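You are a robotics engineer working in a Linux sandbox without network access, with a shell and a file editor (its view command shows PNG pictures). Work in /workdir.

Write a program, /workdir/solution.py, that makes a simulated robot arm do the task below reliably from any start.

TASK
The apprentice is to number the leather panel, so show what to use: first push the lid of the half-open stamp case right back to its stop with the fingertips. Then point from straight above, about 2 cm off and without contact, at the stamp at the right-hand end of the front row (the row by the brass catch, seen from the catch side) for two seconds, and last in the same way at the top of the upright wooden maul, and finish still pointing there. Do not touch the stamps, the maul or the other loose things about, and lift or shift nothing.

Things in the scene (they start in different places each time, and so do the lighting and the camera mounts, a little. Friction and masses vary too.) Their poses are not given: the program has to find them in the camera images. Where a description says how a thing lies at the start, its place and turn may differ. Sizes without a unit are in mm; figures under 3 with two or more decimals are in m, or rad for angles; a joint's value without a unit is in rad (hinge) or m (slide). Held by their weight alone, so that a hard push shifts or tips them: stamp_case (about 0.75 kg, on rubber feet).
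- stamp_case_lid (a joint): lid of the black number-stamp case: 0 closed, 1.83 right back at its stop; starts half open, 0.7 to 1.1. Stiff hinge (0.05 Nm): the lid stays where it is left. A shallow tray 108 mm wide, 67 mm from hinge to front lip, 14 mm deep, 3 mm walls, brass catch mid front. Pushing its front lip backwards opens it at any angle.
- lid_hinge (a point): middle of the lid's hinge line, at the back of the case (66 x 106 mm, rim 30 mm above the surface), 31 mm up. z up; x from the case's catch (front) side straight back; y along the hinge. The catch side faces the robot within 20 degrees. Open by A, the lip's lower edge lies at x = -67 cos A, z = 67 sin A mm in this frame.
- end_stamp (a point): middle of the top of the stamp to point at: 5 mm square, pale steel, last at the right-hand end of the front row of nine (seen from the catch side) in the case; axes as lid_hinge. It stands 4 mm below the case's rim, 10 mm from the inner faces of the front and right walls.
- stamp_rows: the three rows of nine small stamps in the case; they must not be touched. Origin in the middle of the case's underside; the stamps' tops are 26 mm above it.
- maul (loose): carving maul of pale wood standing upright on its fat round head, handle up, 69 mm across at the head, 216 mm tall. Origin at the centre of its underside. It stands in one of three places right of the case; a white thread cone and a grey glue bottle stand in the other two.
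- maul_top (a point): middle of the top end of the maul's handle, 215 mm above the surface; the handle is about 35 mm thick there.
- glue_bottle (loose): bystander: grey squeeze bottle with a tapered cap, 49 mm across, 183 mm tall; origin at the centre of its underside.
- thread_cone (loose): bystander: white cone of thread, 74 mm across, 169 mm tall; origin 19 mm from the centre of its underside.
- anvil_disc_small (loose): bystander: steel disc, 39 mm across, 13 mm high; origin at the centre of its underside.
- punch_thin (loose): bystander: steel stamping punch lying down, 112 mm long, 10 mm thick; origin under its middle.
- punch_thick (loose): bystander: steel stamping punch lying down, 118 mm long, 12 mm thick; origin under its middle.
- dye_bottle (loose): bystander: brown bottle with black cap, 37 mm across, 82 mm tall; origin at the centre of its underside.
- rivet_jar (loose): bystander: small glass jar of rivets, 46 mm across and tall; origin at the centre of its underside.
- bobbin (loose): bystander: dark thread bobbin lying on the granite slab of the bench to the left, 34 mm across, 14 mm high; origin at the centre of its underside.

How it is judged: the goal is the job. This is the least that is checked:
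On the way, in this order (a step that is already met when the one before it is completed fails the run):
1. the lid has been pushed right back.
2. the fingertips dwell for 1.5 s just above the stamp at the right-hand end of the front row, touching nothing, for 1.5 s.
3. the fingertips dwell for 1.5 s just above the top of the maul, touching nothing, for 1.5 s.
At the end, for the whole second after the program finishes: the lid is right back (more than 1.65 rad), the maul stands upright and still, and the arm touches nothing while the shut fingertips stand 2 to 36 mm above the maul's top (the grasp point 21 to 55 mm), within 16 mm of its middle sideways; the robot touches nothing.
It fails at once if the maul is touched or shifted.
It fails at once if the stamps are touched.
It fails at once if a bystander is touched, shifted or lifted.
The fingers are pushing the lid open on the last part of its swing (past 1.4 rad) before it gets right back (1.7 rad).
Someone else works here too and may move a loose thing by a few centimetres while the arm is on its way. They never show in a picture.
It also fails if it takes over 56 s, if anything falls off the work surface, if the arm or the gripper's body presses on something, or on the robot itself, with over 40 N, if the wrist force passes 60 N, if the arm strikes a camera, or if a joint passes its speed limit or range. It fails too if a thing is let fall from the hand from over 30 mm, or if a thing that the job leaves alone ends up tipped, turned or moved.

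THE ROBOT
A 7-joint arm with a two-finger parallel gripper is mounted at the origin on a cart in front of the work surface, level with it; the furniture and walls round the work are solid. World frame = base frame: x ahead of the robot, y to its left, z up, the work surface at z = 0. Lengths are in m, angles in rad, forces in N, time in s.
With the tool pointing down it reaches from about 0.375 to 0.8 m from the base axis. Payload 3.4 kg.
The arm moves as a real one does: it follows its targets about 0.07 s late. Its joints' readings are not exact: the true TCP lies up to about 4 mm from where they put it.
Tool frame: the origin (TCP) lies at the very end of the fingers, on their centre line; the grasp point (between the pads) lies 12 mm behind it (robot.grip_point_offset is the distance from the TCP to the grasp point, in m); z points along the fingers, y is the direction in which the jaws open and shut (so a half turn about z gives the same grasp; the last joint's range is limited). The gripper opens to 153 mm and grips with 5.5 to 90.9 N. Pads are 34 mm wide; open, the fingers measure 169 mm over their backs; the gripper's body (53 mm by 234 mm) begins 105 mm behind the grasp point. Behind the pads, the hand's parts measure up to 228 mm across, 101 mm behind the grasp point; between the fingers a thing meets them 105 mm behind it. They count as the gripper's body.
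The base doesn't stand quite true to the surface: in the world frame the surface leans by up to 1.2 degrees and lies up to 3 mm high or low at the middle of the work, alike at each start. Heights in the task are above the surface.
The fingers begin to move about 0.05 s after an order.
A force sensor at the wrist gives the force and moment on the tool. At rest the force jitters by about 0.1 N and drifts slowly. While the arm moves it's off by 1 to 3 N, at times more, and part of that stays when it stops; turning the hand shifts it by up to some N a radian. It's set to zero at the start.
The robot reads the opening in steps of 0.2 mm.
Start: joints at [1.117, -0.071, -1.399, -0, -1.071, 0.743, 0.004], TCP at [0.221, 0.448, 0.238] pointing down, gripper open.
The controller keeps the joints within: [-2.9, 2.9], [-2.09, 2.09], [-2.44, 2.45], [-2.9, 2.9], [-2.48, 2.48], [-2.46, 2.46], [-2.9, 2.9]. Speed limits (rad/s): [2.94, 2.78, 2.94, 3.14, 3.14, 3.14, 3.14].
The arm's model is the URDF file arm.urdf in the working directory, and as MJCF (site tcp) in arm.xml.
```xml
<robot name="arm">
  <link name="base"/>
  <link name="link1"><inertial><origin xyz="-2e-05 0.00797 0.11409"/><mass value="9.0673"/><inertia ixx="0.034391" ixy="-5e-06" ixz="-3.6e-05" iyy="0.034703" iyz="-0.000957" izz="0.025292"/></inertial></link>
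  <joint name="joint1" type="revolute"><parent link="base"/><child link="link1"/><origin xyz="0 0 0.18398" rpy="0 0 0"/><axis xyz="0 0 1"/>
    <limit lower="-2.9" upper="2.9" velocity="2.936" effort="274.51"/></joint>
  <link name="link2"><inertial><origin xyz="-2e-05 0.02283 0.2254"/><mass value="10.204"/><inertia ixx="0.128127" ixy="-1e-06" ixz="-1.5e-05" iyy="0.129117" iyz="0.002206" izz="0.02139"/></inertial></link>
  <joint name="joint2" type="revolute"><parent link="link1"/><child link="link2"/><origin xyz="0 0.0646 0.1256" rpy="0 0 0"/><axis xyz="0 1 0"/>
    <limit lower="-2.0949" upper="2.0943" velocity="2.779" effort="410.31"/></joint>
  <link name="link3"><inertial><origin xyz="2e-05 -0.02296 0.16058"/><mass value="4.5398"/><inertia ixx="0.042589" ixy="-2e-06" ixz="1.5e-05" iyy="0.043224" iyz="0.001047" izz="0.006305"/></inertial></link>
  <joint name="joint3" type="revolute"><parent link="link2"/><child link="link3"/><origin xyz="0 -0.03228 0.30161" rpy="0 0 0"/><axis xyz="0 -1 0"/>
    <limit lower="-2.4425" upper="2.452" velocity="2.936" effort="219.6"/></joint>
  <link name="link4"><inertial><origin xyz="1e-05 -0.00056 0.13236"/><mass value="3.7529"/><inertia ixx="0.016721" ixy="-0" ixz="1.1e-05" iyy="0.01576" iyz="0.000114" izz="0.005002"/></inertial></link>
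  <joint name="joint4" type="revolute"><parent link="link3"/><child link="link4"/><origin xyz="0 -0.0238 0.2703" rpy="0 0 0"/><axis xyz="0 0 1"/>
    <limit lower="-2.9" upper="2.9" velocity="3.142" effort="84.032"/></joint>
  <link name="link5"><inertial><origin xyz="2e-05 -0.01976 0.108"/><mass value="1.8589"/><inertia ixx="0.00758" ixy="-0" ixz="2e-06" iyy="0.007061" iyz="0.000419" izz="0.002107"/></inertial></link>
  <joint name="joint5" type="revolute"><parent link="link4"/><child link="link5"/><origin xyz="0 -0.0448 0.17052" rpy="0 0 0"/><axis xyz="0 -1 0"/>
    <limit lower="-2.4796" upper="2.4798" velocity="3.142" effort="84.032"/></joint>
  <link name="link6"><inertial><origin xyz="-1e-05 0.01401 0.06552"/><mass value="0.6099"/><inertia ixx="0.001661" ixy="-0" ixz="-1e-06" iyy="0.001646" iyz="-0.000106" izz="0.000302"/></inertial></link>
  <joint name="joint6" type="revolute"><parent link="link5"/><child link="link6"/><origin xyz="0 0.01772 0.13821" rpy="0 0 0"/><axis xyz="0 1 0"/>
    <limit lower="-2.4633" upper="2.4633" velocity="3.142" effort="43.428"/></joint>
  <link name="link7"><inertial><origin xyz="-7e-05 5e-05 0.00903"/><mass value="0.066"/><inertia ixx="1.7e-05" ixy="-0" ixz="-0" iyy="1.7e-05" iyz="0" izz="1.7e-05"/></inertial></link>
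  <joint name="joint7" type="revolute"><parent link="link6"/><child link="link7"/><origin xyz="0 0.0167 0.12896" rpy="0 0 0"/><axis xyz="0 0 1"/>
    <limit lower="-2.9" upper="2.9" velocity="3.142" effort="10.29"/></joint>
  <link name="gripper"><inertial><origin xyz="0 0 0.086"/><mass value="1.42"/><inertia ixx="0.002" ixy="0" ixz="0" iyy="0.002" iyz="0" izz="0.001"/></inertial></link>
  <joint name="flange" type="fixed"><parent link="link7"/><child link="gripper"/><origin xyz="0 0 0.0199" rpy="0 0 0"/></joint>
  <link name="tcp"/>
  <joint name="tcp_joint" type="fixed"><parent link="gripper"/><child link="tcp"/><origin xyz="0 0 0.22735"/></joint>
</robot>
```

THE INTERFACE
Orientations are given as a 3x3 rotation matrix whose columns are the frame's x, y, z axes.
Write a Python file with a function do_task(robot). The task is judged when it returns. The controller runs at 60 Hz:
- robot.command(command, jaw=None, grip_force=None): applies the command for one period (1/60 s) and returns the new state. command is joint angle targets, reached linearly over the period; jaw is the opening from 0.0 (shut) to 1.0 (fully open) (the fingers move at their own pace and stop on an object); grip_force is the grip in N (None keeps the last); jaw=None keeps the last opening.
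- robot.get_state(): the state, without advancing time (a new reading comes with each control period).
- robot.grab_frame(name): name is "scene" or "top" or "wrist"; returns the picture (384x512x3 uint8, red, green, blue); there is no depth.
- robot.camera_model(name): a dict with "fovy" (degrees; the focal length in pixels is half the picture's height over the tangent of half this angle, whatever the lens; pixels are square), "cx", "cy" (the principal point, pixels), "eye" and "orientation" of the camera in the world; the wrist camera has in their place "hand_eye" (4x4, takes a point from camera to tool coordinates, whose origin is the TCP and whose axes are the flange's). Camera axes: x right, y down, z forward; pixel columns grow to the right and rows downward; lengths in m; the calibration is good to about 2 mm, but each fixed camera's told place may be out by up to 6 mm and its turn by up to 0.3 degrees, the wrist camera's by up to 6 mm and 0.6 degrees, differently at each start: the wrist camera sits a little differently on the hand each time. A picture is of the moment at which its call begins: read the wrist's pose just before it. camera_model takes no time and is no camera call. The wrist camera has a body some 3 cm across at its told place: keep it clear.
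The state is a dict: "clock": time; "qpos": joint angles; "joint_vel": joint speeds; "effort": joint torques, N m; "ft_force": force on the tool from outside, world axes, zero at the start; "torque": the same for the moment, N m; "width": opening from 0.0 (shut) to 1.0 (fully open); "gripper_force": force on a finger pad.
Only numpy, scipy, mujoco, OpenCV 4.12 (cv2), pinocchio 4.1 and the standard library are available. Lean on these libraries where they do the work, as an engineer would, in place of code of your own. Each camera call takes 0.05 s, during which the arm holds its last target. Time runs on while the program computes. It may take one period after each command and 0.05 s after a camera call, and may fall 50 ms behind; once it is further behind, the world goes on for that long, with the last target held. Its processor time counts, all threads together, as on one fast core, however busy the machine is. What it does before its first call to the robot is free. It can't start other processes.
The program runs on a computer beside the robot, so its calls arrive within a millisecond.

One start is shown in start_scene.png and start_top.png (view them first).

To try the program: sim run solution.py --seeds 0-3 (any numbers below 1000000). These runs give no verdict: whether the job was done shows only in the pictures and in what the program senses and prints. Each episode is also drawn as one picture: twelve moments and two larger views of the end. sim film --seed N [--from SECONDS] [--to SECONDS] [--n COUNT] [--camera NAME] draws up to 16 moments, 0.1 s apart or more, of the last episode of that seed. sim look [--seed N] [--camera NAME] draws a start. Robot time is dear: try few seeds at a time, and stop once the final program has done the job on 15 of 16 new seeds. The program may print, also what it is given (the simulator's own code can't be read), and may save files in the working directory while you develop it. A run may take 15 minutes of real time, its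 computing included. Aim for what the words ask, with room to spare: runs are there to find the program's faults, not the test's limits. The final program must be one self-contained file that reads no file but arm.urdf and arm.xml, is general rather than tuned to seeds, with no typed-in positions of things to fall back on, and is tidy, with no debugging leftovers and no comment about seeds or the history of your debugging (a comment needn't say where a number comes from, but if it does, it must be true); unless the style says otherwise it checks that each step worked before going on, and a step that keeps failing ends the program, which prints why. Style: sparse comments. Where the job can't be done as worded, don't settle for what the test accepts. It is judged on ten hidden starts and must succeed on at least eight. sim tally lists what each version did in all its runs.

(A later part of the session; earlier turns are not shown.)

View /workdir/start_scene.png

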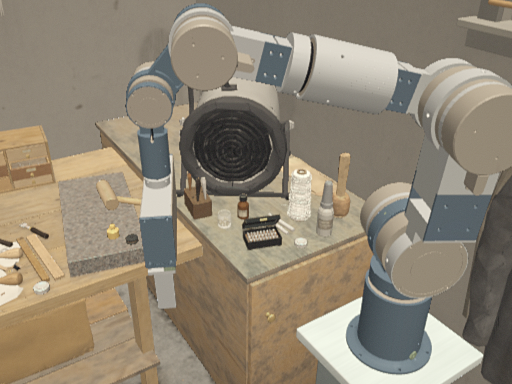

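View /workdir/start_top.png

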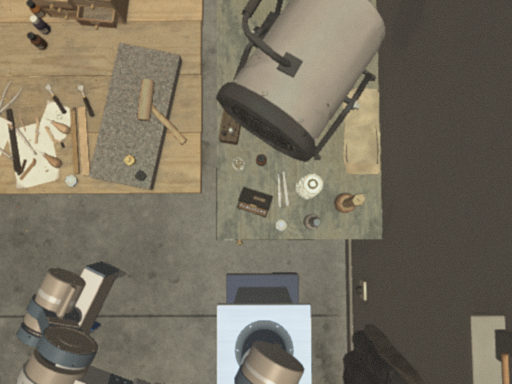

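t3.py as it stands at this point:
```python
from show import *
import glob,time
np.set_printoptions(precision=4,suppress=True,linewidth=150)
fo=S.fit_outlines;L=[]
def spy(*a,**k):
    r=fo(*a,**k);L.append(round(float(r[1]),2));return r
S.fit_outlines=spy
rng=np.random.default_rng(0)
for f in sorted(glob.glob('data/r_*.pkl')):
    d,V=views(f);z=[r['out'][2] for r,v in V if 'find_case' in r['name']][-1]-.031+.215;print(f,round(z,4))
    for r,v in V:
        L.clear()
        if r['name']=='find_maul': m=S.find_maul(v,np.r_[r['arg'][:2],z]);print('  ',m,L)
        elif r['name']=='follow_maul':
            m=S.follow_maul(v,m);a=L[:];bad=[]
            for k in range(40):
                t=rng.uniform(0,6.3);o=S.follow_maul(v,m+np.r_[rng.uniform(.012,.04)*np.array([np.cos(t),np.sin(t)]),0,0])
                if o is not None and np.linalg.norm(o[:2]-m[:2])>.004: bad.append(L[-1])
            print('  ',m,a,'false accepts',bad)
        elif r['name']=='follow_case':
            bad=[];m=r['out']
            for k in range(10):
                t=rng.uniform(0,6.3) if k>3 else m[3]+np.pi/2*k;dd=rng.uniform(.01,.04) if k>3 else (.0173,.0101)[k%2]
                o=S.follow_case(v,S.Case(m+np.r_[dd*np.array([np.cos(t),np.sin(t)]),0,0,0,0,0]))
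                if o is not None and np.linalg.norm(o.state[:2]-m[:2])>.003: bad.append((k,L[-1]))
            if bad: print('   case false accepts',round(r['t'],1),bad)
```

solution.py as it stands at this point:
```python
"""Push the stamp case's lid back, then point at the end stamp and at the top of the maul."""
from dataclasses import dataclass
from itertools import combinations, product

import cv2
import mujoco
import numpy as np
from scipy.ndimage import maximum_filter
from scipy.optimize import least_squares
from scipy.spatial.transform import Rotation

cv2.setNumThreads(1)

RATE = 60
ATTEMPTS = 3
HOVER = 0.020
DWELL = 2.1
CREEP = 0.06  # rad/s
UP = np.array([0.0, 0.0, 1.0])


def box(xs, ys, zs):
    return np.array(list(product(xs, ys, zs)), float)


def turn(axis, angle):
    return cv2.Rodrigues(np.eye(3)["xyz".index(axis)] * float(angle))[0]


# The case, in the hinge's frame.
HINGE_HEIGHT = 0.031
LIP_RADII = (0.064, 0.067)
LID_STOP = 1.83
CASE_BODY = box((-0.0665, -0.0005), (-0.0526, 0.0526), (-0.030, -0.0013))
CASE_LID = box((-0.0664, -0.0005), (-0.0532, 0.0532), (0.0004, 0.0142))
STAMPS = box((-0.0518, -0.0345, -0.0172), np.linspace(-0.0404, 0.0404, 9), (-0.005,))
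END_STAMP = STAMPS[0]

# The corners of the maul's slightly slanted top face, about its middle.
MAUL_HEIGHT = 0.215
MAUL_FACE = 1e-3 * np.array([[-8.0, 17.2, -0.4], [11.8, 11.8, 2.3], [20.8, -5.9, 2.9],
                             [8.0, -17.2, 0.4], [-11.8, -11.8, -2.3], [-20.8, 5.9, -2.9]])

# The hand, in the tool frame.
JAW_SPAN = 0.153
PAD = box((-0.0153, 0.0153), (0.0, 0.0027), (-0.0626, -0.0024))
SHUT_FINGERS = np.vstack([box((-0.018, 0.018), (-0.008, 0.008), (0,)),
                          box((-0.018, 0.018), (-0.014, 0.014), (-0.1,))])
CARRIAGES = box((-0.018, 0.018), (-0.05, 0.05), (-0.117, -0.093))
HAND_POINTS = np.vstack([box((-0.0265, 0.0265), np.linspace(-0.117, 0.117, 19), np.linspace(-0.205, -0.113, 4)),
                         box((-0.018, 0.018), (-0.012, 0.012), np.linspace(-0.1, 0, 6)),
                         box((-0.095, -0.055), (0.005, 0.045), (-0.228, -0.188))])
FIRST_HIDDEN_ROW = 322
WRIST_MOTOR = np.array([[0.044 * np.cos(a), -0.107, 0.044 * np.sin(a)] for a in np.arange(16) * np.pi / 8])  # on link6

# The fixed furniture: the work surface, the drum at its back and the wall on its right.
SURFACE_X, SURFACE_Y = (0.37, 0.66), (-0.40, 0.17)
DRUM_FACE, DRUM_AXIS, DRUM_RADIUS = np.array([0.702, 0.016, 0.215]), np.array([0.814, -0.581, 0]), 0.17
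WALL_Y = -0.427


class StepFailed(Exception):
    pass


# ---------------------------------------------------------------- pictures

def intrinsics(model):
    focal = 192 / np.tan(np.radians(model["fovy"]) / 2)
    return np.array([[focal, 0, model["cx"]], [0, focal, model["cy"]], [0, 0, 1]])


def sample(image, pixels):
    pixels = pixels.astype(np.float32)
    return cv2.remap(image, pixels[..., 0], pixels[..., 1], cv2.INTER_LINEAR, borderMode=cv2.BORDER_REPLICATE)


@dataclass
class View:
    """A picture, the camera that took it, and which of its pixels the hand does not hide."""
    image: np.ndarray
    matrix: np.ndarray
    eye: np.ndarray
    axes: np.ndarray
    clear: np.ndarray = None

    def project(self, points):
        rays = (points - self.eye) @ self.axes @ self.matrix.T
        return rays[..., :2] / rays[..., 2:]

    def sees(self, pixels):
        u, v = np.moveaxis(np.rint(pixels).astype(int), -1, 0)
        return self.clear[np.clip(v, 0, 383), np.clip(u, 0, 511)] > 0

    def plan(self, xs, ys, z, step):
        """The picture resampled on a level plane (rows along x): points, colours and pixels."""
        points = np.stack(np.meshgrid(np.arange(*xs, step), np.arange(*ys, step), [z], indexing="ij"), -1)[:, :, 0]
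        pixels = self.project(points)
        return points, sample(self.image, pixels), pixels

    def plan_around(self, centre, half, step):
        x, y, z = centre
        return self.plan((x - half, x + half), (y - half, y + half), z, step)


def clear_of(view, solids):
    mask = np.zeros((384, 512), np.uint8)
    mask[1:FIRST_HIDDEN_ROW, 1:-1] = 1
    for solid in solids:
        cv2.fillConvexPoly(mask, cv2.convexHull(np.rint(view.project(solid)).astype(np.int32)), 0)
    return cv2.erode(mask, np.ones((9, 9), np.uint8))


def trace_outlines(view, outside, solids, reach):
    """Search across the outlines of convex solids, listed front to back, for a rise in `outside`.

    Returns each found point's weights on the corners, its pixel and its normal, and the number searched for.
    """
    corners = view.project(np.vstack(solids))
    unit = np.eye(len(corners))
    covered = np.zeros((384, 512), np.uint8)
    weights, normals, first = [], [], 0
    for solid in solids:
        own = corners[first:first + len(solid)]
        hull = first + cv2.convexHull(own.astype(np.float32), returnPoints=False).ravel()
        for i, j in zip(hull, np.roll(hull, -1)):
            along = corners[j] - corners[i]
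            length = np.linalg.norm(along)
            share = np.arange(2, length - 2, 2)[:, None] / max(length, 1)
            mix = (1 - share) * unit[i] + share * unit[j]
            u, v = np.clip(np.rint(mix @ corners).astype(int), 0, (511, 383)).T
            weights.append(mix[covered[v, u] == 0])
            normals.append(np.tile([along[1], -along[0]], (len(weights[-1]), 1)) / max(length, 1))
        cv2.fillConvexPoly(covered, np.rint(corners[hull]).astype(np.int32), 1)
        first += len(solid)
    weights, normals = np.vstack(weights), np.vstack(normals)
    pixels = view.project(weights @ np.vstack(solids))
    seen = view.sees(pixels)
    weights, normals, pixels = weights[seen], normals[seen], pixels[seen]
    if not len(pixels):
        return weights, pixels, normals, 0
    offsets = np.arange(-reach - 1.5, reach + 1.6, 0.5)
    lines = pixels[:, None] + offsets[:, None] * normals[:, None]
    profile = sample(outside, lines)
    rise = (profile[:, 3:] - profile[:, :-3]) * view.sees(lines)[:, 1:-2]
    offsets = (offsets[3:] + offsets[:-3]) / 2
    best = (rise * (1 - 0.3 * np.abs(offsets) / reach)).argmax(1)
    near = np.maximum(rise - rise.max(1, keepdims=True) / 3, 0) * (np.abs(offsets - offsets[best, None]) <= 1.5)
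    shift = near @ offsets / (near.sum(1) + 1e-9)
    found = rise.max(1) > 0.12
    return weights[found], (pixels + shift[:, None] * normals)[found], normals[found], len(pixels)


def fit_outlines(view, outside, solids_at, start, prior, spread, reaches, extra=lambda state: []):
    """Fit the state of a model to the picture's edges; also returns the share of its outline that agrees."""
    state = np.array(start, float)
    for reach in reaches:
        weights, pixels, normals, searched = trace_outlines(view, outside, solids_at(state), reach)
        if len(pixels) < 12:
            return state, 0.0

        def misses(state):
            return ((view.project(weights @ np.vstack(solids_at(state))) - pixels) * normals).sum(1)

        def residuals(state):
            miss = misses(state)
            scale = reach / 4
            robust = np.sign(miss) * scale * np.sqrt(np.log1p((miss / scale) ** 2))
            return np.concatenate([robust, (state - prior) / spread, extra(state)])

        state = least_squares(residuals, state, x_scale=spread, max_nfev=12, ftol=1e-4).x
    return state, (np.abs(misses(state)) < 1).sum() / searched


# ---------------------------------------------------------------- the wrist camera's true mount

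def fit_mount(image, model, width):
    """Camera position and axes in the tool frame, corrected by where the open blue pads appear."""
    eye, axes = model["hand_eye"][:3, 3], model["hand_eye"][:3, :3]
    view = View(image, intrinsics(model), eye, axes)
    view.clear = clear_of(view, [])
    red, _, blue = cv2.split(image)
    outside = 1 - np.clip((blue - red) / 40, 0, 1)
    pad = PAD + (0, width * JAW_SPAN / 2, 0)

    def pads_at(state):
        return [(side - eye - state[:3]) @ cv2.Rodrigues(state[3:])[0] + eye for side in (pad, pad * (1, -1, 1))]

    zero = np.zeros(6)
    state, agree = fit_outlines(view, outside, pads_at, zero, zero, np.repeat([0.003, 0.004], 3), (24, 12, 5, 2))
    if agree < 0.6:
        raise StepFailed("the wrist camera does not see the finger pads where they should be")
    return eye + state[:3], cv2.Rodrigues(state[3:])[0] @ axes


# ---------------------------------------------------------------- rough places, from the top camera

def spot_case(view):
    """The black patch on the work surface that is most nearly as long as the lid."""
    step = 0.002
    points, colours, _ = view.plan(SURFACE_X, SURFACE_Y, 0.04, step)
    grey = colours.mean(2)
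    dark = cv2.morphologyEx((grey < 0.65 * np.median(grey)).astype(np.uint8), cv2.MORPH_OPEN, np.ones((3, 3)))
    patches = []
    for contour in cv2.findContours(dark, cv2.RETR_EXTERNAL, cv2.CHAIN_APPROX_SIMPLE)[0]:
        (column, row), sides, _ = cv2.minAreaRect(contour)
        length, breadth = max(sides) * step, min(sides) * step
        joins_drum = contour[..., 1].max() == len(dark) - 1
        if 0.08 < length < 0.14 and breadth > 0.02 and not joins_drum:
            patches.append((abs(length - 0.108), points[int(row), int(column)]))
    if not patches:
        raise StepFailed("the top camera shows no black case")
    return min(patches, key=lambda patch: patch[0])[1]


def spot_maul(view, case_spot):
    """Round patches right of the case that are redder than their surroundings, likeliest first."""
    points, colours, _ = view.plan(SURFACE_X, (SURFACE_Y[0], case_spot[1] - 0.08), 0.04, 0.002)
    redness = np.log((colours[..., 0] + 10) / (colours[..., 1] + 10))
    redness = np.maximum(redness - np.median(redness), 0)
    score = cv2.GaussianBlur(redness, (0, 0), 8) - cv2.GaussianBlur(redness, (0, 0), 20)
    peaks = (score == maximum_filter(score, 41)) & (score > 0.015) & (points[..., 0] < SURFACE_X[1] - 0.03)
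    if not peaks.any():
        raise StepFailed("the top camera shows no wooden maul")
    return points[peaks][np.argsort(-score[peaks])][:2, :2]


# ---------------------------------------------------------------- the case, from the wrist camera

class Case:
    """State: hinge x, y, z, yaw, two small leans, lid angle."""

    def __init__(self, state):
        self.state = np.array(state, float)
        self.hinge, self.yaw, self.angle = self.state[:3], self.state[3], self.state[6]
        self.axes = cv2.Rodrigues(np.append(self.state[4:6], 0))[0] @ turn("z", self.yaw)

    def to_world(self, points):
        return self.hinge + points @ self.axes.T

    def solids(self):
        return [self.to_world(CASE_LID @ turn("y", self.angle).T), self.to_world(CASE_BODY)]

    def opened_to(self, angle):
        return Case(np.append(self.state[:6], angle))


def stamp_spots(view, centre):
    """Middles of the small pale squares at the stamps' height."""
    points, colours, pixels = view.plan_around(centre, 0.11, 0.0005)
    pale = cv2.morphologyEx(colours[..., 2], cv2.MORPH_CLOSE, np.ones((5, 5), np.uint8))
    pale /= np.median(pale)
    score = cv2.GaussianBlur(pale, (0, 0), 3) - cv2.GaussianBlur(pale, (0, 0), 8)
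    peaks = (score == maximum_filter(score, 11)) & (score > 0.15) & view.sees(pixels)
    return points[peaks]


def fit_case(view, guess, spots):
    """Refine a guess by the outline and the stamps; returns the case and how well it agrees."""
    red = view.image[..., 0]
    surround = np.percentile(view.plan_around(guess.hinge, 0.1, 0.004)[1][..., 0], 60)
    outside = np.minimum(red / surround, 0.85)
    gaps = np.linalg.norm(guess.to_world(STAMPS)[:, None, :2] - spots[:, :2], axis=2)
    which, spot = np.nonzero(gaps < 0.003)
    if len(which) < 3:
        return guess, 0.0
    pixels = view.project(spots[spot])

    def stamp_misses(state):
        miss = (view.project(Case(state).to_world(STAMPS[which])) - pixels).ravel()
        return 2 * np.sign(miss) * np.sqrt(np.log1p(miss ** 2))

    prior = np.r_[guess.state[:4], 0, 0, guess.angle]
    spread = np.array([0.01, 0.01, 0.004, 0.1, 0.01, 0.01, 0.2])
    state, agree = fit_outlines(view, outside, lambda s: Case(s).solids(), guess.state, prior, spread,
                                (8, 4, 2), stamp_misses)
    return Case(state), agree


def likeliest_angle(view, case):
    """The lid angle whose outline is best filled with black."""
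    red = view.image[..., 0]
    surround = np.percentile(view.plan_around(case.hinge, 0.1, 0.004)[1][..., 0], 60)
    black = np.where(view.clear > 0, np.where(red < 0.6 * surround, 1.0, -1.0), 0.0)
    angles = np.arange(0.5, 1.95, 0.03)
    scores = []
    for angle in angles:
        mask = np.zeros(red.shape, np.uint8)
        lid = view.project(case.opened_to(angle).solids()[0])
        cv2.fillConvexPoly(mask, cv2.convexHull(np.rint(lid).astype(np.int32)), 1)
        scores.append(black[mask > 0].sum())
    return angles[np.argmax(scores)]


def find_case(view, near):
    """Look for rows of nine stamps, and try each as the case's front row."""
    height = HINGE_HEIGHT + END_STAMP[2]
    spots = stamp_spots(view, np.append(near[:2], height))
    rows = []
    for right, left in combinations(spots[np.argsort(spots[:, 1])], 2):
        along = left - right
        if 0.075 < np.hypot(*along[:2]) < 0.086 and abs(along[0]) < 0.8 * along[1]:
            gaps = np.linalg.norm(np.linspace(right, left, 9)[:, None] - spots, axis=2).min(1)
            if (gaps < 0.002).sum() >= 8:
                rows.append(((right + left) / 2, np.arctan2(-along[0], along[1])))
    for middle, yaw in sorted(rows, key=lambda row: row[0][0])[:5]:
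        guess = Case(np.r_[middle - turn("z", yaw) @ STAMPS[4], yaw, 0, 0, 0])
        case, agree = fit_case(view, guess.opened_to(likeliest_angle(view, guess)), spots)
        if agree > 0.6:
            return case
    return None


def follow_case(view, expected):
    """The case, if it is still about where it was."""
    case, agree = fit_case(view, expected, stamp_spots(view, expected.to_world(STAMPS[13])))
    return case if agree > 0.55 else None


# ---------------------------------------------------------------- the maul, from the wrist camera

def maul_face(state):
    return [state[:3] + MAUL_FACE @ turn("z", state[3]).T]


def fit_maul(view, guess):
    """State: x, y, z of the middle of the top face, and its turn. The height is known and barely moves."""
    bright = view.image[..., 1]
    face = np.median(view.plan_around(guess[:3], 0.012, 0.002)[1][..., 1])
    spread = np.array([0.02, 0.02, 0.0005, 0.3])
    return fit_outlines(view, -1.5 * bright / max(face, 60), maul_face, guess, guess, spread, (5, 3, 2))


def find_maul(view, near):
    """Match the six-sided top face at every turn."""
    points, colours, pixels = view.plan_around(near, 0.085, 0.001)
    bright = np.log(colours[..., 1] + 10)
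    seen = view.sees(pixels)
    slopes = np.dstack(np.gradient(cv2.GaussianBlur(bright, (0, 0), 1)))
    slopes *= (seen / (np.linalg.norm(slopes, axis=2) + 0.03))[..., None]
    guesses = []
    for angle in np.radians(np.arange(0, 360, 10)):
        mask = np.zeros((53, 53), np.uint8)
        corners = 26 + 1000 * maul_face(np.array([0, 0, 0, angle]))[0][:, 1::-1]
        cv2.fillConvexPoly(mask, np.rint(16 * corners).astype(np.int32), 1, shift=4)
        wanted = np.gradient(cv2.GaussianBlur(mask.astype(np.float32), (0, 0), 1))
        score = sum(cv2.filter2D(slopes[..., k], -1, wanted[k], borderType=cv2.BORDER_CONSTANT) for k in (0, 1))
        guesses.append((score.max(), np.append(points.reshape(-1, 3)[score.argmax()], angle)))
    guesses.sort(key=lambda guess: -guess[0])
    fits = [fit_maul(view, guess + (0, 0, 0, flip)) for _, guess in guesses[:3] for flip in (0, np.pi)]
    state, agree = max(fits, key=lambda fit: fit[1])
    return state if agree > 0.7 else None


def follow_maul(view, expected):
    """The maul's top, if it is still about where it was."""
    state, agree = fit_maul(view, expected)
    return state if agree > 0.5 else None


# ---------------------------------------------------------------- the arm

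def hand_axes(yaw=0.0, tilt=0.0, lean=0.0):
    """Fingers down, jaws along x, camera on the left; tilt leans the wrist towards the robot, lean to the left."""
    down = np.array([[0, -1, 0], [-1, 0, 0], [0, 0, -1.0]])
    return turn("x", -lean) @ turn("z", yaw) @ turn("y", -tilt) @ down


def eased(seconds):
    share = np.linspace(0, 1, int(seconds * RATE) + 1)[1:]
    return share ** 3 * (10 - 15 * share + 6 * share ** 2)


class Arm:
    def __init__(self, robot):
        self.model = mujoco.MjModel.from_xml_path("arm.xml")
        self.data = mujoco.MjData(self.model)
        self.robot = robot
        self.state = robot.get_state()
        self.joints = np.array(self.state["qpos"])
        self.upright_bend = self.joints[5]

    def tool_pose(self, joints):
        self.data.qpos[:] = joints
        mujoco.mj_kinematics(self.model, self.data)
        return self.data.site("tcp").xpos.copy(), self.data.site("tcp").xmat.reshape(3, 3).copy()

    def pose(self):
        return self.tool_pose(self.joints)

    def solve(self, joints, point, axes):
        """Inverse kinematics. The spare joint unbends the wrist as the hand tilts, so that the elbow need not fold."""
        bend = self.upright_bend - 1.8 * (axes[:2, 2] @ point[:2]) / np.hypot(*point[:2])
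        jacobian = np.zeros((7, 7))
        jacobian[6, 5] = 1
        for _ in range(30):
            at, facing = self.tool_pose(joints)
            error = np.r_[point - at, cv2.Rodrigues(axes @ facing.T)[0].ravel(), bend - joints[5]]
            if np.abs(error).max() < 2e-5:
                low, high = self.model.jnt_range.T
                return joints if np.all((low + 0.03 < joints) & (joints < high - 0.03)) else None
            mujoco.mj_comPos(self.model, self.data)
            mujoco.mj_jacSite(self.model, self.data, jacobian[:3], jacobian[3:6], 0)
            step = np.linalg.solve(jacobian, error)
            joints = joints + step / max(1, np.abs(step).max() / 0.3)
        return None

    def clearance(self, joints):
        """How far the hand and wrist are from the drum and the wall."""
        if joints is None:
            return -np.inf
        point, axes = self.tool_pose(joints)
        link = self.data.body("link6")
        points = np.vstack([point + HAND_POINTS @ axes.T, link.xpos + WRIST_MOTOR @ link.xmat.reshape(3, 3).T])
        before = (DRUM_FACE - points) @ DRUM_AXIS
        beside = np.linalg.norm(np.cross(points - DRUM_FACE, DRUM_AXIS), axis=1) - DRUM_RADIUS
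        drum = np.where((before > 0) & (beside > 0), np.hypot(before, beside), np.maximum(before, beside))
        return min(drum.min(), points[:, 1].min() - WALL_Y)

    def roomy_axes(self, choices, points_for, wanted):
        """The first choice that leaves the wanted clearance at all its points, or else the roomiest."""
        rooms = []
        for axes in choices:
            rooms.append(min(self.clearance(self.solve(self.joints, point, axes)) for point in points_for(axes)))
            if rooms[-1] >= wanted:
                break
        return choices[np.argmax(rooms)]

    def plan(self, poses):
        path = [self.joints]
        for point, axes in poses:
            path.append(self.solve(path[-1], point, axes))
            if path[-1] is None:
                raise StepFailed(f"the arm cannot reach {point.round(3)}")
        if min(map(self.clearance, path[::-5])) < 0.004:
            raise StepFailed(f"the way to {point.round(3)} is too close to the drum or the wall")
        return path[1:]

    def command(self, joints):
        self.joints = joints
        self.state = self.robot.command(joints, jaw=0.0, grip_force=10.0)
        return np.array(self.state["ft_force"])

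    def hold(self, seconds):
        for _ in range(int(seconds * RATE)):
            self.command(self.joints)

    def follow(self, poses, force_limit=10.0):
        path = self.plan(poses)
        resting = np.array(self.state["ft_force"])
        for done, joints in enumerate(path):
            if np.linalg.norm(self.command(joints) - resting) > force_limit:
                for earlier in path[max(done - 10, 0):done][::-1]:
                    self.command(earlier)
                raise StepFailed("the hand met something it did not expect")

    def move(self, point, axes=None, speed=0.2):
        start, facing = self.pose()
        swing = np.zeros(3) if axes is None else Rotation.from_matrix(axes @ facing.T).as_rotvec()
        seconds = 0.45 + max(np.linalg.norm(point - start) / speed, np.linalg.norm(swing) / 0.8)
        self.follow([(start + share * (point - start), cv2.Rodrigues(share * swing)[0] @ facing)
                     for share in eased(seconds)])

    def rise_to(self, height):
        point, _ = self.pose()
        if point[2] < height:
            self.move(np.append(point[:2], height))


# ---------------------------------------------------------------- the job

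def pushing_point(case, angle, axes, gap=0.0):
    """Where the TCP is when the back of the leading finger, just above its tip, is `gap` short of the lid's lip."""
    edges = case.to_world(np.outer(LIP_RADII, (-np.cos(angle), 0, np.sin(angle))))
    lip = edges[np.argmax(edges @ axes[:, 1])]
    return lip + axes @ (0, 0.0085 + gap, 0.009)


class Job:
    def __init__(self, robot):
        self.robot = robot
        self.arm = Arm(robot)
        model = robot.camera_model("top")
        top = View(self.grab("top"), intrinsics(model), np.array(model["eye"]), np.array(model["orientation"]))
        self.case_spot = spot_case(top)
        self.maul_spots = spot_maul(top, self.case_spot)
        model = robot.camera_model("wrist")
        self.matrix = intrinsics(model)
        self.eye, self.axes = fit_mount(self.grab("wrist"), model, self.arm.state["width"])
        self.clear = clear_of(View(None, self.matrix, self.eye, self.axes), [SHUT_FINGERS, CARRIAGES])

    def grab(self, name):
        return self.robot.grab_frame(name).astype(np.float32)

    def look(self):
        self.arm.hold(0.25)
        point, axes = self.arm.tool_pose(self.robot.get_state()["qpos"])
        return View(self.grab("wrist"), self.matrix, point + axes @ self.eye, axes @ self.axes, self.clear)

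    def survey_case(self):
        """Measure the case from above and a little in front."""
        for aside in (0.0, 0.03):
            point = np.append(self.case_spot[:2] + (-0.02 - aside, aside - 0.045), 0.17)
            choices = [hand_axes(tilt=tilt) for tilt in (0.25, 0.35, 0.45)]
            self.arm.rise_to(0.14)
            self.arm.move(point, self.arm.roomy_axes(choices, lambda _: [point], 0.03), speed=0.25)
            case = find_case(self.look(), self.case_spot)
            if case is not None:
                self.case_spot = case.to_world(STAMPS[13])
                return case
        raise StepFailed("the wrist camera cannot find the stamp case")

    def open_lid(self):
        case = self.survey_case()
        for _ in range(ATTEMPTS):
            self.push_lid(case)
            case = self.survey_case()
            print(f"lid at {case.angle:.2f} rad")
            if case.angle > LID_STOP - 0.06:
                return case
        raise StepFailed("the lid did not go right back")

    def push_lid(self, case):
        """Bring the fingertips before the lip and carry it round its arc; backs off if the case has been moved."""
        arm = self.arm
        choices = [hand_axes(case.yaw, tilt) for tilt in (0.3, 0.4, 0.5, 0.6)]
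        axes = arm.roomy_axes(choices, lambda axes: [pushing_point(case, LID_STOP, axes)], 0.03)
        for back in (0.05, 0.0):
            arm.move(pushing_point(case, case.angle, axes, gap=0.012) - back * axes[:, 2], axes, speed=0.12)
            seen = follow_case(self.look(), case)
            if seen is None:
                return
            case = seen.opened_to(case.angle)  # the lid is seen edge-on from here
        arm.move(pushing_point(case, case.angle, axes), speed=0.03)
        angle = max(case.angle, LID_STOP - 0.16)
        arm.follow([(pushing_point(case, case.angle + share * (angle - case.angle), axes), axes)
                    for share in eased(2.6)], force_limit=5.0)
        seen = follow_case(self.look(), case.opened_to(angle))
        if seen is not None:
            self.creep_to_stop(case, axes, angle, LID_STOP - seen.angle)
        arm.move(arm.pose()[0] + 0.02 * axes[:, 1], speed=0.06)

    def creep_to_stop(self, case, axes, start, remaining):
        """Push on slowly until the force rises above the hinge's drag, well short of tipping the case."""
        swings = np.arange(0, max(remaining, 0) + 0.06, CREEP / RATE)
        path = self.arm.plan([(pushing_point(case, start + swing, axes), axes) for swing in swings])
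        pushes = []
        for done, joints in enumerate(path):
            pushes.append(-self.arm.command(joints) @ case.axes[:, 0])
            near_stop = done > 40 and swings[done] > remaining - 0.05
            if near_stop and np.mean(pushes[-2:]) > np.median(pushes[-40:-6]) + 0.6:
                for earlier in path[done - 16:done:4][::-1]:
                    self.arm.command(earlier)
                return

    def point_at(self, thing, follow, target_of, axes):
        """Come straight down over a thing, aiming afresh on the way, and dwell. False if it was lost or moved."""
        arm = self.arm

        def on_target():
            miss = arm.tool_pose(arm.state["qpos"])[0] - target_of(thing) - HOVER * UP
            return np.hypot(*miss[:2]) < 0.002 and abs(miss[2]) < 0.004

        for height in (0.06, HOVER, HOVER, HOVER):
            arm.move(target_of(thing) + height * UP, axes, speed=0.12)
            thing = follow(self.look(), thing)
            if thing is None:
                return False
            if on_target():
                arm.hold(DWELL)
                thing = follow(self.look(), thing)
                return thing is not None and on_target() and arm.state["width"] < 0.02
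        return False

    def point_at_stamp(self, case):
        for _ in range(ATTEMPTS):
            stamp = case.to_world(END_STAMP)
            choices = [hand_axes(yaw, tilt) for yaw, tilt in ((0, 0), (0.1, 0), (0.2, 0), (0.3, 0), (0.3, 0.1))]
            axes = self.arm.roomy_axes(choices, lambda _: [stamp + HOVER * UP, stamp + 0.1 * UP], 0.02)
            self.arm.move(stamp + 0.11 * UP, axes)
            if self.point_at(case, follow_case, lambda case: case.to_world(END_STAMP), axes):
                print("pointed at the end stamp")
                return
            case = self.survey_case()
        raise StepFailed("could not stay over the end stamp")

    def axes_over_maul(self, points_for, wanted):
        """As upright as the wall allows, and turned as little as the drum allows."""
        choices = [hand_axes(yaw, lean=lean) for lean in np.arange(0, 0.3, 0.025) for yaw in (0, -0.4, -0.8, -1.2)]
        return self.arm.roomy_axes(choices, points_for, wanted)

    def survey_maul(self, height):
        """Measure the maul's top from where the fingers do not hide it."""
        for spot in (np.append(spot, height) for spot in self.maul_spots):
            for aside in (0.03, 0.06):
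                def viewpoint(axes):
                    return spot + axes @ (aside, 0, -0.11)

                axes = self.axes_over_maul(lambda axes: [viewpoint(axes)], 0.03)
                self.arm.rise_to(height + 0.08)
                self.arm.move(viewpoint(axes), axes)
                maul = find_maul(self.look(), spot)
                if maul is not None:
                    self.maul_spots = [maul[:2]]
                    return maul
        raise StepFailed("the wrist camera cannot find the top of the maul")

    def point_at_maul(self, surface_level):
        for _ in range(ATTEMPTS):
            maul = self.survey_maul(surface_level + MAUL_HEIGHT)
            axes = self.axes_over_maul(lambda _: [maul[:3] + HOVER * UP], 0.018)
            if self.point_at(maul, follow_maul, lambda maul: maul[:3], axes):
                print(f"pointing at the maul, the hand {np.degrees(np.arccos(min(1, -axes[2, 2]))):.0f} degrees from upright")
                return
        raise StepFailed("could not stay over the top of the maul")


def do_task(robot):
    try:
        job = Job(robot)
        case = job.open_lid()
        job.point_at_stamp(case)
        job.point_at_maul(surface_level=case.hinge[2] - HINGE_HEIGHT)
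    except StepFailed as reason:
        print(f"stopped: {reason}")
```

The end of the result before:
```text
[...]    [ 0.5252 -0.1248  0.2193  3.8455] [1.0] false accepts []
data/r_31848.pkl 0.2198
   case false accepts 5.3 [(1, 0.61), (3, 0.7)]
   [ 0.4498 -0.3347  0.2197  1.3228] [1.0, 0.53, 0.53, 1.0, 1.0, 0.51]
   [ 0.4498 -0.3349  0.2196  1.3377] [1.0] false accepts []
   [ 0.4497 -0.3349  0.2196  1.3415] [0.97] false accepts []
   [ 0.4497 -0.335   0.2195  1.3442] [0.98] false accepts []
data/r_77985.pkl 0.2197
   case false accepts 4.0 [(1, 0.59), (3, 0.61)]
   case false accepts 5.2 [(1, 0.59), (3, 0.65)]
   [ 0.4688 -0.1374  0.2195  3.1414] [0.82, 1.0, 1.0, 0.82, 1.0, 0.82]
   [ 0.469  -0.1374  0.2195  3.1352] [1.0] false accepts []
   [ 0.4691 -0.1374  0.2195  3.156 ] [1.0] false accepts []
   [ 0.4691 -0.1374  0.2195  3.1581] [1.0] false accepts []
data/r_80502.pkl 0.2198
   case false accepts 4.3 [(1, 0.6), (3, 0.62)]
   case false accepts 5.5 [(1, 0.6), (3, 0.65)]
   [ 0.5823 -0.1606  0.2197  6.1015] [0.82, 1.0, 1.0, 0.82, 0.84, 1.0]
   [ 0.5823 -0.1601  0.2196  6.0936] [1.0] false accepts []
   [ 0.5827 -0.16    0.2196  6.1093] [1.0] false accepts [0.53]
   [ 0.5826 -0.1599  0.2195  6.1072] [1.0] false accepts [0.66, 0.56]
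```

```bash
cd /workdir; python3 - <<'E'
s=open('solution.py').read()
def rep(a,b):
    global s
    assert a in s,a
    s=s.replace(a,b)
a=s.index("def trace_outlines");b=s.index('# ---------------------------------------------------------------- the wrist camera')
s=s[:a]+'''def outline_points(view, solids):
    """Visible points on the outlines of convex solids listed front to back: weights on the corners, and normals."""
    corners = np.vstack(solids)
    pixels = view.project(corners)
    owner = np.repeat(np.arange(len(solids)), len(solids[0]))
    on_seam = ((cdist(corners, corners) < 0.003) & (owner != owner[:, None])).any(1)
    unit = np.eye(len(corners))
    covered = np.zeros((384, 512), np.uint8)
    weights, normals = [], []
    for own in np.split(np.arange(len(corners)), len(solids)):
        hull = own[cv2.convexHull(pixels[own].astype(np.float32), returnPoints=False).ravel()]
        for i, j in zip(hull, np.roll(hull, -1)):
            if on_seam[i] and on_seam[j]:
                continue
            along = pixels[j] - pixels[i]
            length = max(np.linalg.norm(along), 1)
            share = np.arange(2, length - 2, 2)[:, None] / length
            mix = (1 - share) * unit[i] + share * unit[j]
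            mix = mix[view.sees(mix @ pixels) & (value_at(covered, mix @ pixels) == 0)]
            weights.append(mix)
            normals.append(np.tile([along[1], -along[0]], (len(mix), 1)) / length)
        cv2.fillConvexPoly(covered, np.rint(pixels[hull]).astype(np.int32), 1)
    return np.vstack(weights), np.vstack(normals)


def nearest_edges(view, outside, pixels, normals, reach):
    """Search along each normal for a rise in the picture `outside`: where it lies, and whether there is one."""
    offsets = np.arange(-reach - 1.5, reach + 1.6, 0.5)
    lines = pixels[:, None] + offsets[:, None] * normals[:, None]
    profile = sample(outside, lines)
    rise = (profile[:, 3:] - profile[:, :-3]) * view.sees(lines)[:, 1:-2]
    offsets = (offsets[3:] + offsets[:-3]) / 2
    best = (rise * (1 - 0.3 * np.abs(offsets) / reach)).argmax(1)
    near = np.maximum(rise - rise.max(1, keepdims=True) / 3, 0) * (np.abs(offsets - offsets[best, None]) <= 1.5)
    shift = near @ offsets / (near.sum(1) + 1e-9)
    return pixels + shift[:, None] * normals, rise.max(1) > 0.12


def softened(misses, scale):
    return np.sign(misses) * scale * np.sqrt(np.log1p((misses / scale) ** 2))


def fit_outlines(view, outside, solids_at, start, spread, reaches, extra=lambda state: []):
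    """Fit a model's state to the picture's edges.

    Also returns the share of the outline that agrees, in whichever picture direction agrees less.
    """
    state = start
    for reach in reaches:
        weights, normals = outline_points(view, solids_at(state))
        if len(weights) < 20:
            return state, 0.0

        def outline(state):
            return view.project(weights @ np.vstack(solids_at(state)))

        edges, found = nearest_edges(view, outside, outline(state), normals, reach)

        def misses(state):
            return ((outline(state) - edges) * normals).sum(1)

        def residuals(state):
            return np.r_[softened(misses(state)[found], reach / 4), (state - start) / spread, extra(state)]

        state = least_squares(residuals, state, x_scale=spread, max_nfev=12, ftol=1e-4).x
    return state, np.min((found & (np.abs(misses(state)) < 1)) @ normals ** 2 / (normals ** 2).sum(0))


'''+s[b:]
rep('from scipy.spatial.transform','from scipy.spatial.distance import cdist\nfrom scipy.spatial.transform')
rep('''        u, v = np.moveaxis(np.rint(pixels).astype(int), -1, 0)
        return self.clear[np.clip(v, 0, 383), np.clip(u, 0, 511)] > 0
''','''        return value_at(self.clear, pixels) > 0
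''')
rep('''@dataclass''','''def value_at(mask, pixels):
    u, v = np.moveaxis(np.rint(pixels).astype(int), -1, 0)
    return mask[np.clip(v, 0, 383), np.clip(u, 0, 511)]


@dataclass''')
rep('''    zero = np.zeros(6)
    state, agree = fit_outlines(view, outside, pads_at, zero, zero, np.repeat''','''    state, agree = fit_outlines(view, outside, pads_at, np.zeros(6), np.repeat''')
rep('''    red = view.image[..., 0]
    surround = np.percentile(view.plan_around(guess.hinge, 0.1, 0.004)[1][..., 0], 60)
    outside = np.minimum(red / surround, 0.85)
    gaps = np.linalg.norm(guess.to_world(STAMPS)[:, None, :2] - spots[:, :2], axis=2)
    which, spot = np.nonzero(gaps < 0.003)
''','''    outside = np.minimum(lightness(view, guess), 0.85)
    which, spot = np.nonzero(cdist(guess.to_world(STAMPS)[:, :2], spots[:, :2]) < 0.003)
''')
rep('''        miss = (view.project(Case(state).to_world(STAMPS[which])) - pixels).ravel()
        return 2 * np.sign(miss) * np.sqrt(np.log1p(miss ** 2))

    prior = np.r_[guess.state[:4], 0, 0, guess.angle]
''','''        return 2 * softened((view.project(Case(state).to_world(STAMPS[which])) - pixels).ravel(), 1)

''')
rep('''guess.state, prior, spread,
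                                (8, 4, 2), stamp_misses)''','guess.state, spread, (8, 4, 2), stamp_misses)')
rep('''    red = view.image[..., 0]
    surround = np.percentile(view.plan_around(case.hinge, 0.1, 0.004)[1][..., 0], 60)
    black = np.where(view.clear > 0, np.where(red < 0.6 * surround, 1.0, -1.0), 0.0)
    angles = np.arange(0.5, 1.95, 0.03)
''','''    black = np.where(lightness(view, case) < 0.6, 1, -1) * view.clear
    angles = np.arange(0.6, LID_STOP + 0.05, 0.03)
''')
rep('np.zeros(red.shape, np.uint8)','np.zeros(black.shape, np.uint8)')
rep('def stamp_spots(','''def lightness(view, case):
    """The picture's red, as a share of that of the surface round the case."""
    return view.image[..., 0] / np.percentile(view.plan_around(case.hinge, 0.1, 0.004)[1][..., 0], 60)


def stamp_spots(''')
rep('gaps = np.linalg.norm(np.linspace(right, left, 9)[:, None] - spots, axis=2).min(1)\n            if (gaps < 0.002)','if (cdist(np.linspace(right, left, 9), spots).min(1) < 0.002)')
rep('maul_face, guess, guess, spread','maul_face, guess, spread')
rep('return state if agree > 0.5 else None','return state if agree > 0.7 else None')
rep('case if agree > 0.55','case if agree > 0.6')
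rep('LID_STOP - 0.06','LID_STOP - 0.04')
open('solution.py','w').write(s)
t=open('t3.py').read()
t=t.replace("        elif r['name']=='follow_case':\n","        elif r['name']=='find_case': o=S.find_case(v,r['arg']);print('  F',o and o.state,L)\n        elif r['name']=='follow_case':\n            o=S.follow_case(v,S.Case(r['arg']));print('   ',o and o.state,L)\n")
t=t.replace("    for r,v in V:\n","    print(S.fit_mount(d['pics'][1].astype(np.float32),d['cams']['wrist'],.9993)[0],L[-1])\n    for r,v in V:\n")
open('t3.py','w').write(t)
E
python3 t3.py
```

```text
data/r_01180.pkl 0.2193
[-0.0781  0.0251 -0.2078] 1.0
  F [ 0.5772  0.0708  0.0348 -0.2968  0.0111 -0.0052  0.959 ] [0.88]
    [ 0.5762  0.0703  0.0348 -0.2969  0.0072 -0.0024  0.9279] [0.9]
    [ 0.5763  0.0697  0.0349 -0.2995  0.0085 -0.0023  0.8769] [0.89]
    [ 0.5762  0.0704  0.0353 -0.2999  0.0143 -0.0005  1.6046] [0.9]
  F [ 0.5772  0.0706  0.0355 -0.3003  0.0044 -0.0049  1.8665] [0.91]
    [ 0.577   0.0697  0.0356 -0.3012  0.0047 -0.0004  1.8661] [0.9]
    [ 0.5771  0.0694  0.0357 -0.3014  0.0024  0.0015  1.8746] [0.9]
    [ 0.5772  0.0694  0.0355 -0.301   0.0024  0.0012  1.8791] [0.9]
   [ 0.5252 -0.1247  0.2193  3.8431] [0.9, 1.0, 1.0, 0.9, 0.88, 1.0]
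   [ 0.5252 -0.1247  0.2193  3.8429] [1.0] false accepts []
   [ 0.5252 -0.1249  0.2193  3.8464] [1.0] false accepts []
   [ 0.5252 -0.1248  0.2193  3.8455] [1.0] false accepts []
data/r_31848.pkl 0.2198
[-0.0754  0.0221 -0.2057] 0.99
  F [ 0.531   0.0928  0.0359  0.1893  0.0145 -0.0002  1.0597] [0.88]
    [ 0.5307  0.0923  0.0358  0.1921  0.0186 -0.0029  1.0629] [0.72]
    [ 0.5306  0.092   0.0366  0.1904  0.0197 -0.0059  1.0624] [0.91]
    [0.5303 0.0925 0.0361 0.1888 0.0179 0.0038 1.6656] [0.92]
  F [ 0.5309  0.0926  0.0359  0.187   0.01   -0.0015  1.8592] [0.96]
    [0.5307 0.0919 0.0363 0.1869 0.0073 0.0036 1.8522] [0.97]
    [0.5308 0.0918 0.0366 0.1872 0.0069 0.0103 1.8466] [0.93]
    [0.5308 0.0918 0.0366 0.1876 0.007  0.0131 1.8426] [0.95]
   [ 0.4498 -0.3347  0.2197  7.606 ] [1.0, 0.24, 0.24, 1.0, 1.0, 0.24]
   [ 0.4498 -0.3349  0.2196  7.6209] [1.0] false accepts []
   [ 0.4497 -0.3349  0.2196  7.6247] [0.94] false accepts []
   [ 0.4497 -0.335   0.2195  7.6273] [0.97] false accepts []
data/r_77985.pkl 0.2197
[-0.0763  0.0205 -0.2062] 1.0
  F [ 0.5138  0.0858  0.0364  0.3032  0.0174 -0.0025  0.8459] [0.83]
    [0.5147 0.0851 0.0358 0.3043 0.0189 0.0007 0.8369] [0.91]
    [0.5147 0.0849 0.0362 0.3033 0.0173 0.0052 0.8307] [0.89]
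    [0.514  0.0854 0.0365 0.3016 0.0184 0.005  1.6132] [0.91]
  F [0.5144 0.0857 0.0357 0.3027 0.0182 0.0051 1.859 ] [0.96]
    [0.5143 0.0851 0.0366 0.3014 0.0105 0.0051 1.8498] [0.98]
    [0.5144 0.0849 0.0368 0.2999 0.0067 0.0073 1.8472] [0.94]
    [0.5145 0.085  0.0368 0.3003 0.0058 0.0127 1.8412] [0.95]
   [ 0.4688 -0.1374  0.2195  3.1414] [0.8, 1.0, 1.0, 0.8, 1.0, 0.8]
   [ 0.469  -0.1374  0.2195  3.1352] [1.0] false accepts []
   [ 0.4691 -0.1374  0.2195  3.156 ] [1.0] false accepts []
   [ 0.4691 -0.1374  0.2195  3.1581] [1.0] false accepts []
data/r_80502.pkl 0.2198
[-0.0742  0.0221 -0.2055] 0.99
  F [ 0.5196  0.0633  0.0348 -0.2055  0.0079  0.0055  0.8232] [0.87]
    [ 0.5184  0.0629  0.0346 -0.2027  0.0126  0.0039  0.8277] [0.93]
    [ 0.5187  0.0628  0.0349 -0.2022  0.0147  0.0027  0.8257] [0.91]
    [ 0.5184  0.0635  0.0355 -0.2054  0.0148  0.005   1.6682] [0.91]
  F [ 0.5192  0.0632  0.0359 -0.207   0.0022 -0.0033  1.8612] [0.96]
    [ 0.5191  0.0628  0.0359 -0.2046  0.0026  0.0026  1.8578] [0.95]
    [ 0.5192  0.0627  0.0361 -0.2059  0.0006  0.0046  1.872 ] [0.9]
    [ 0.5192  0.0627  0.036  -0.2058 -0.0011  0.0035  1.8773] [0.9]
   [ 0.5823 -0.1606  0.2197  6.101 ] [0.75, 1.0, 1.0, 0.75, 0.77, 1.0]
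   [ 0.5823 -0.1601  0.2196  6.0937] [1.0] false accepts []
   [ 0.5827 -0.16    0.2195  6.1094] [1.0] false accepts []
   [ 0.5826 -0.1599  0.2195  6.1073] [1.0] false accepts []
```

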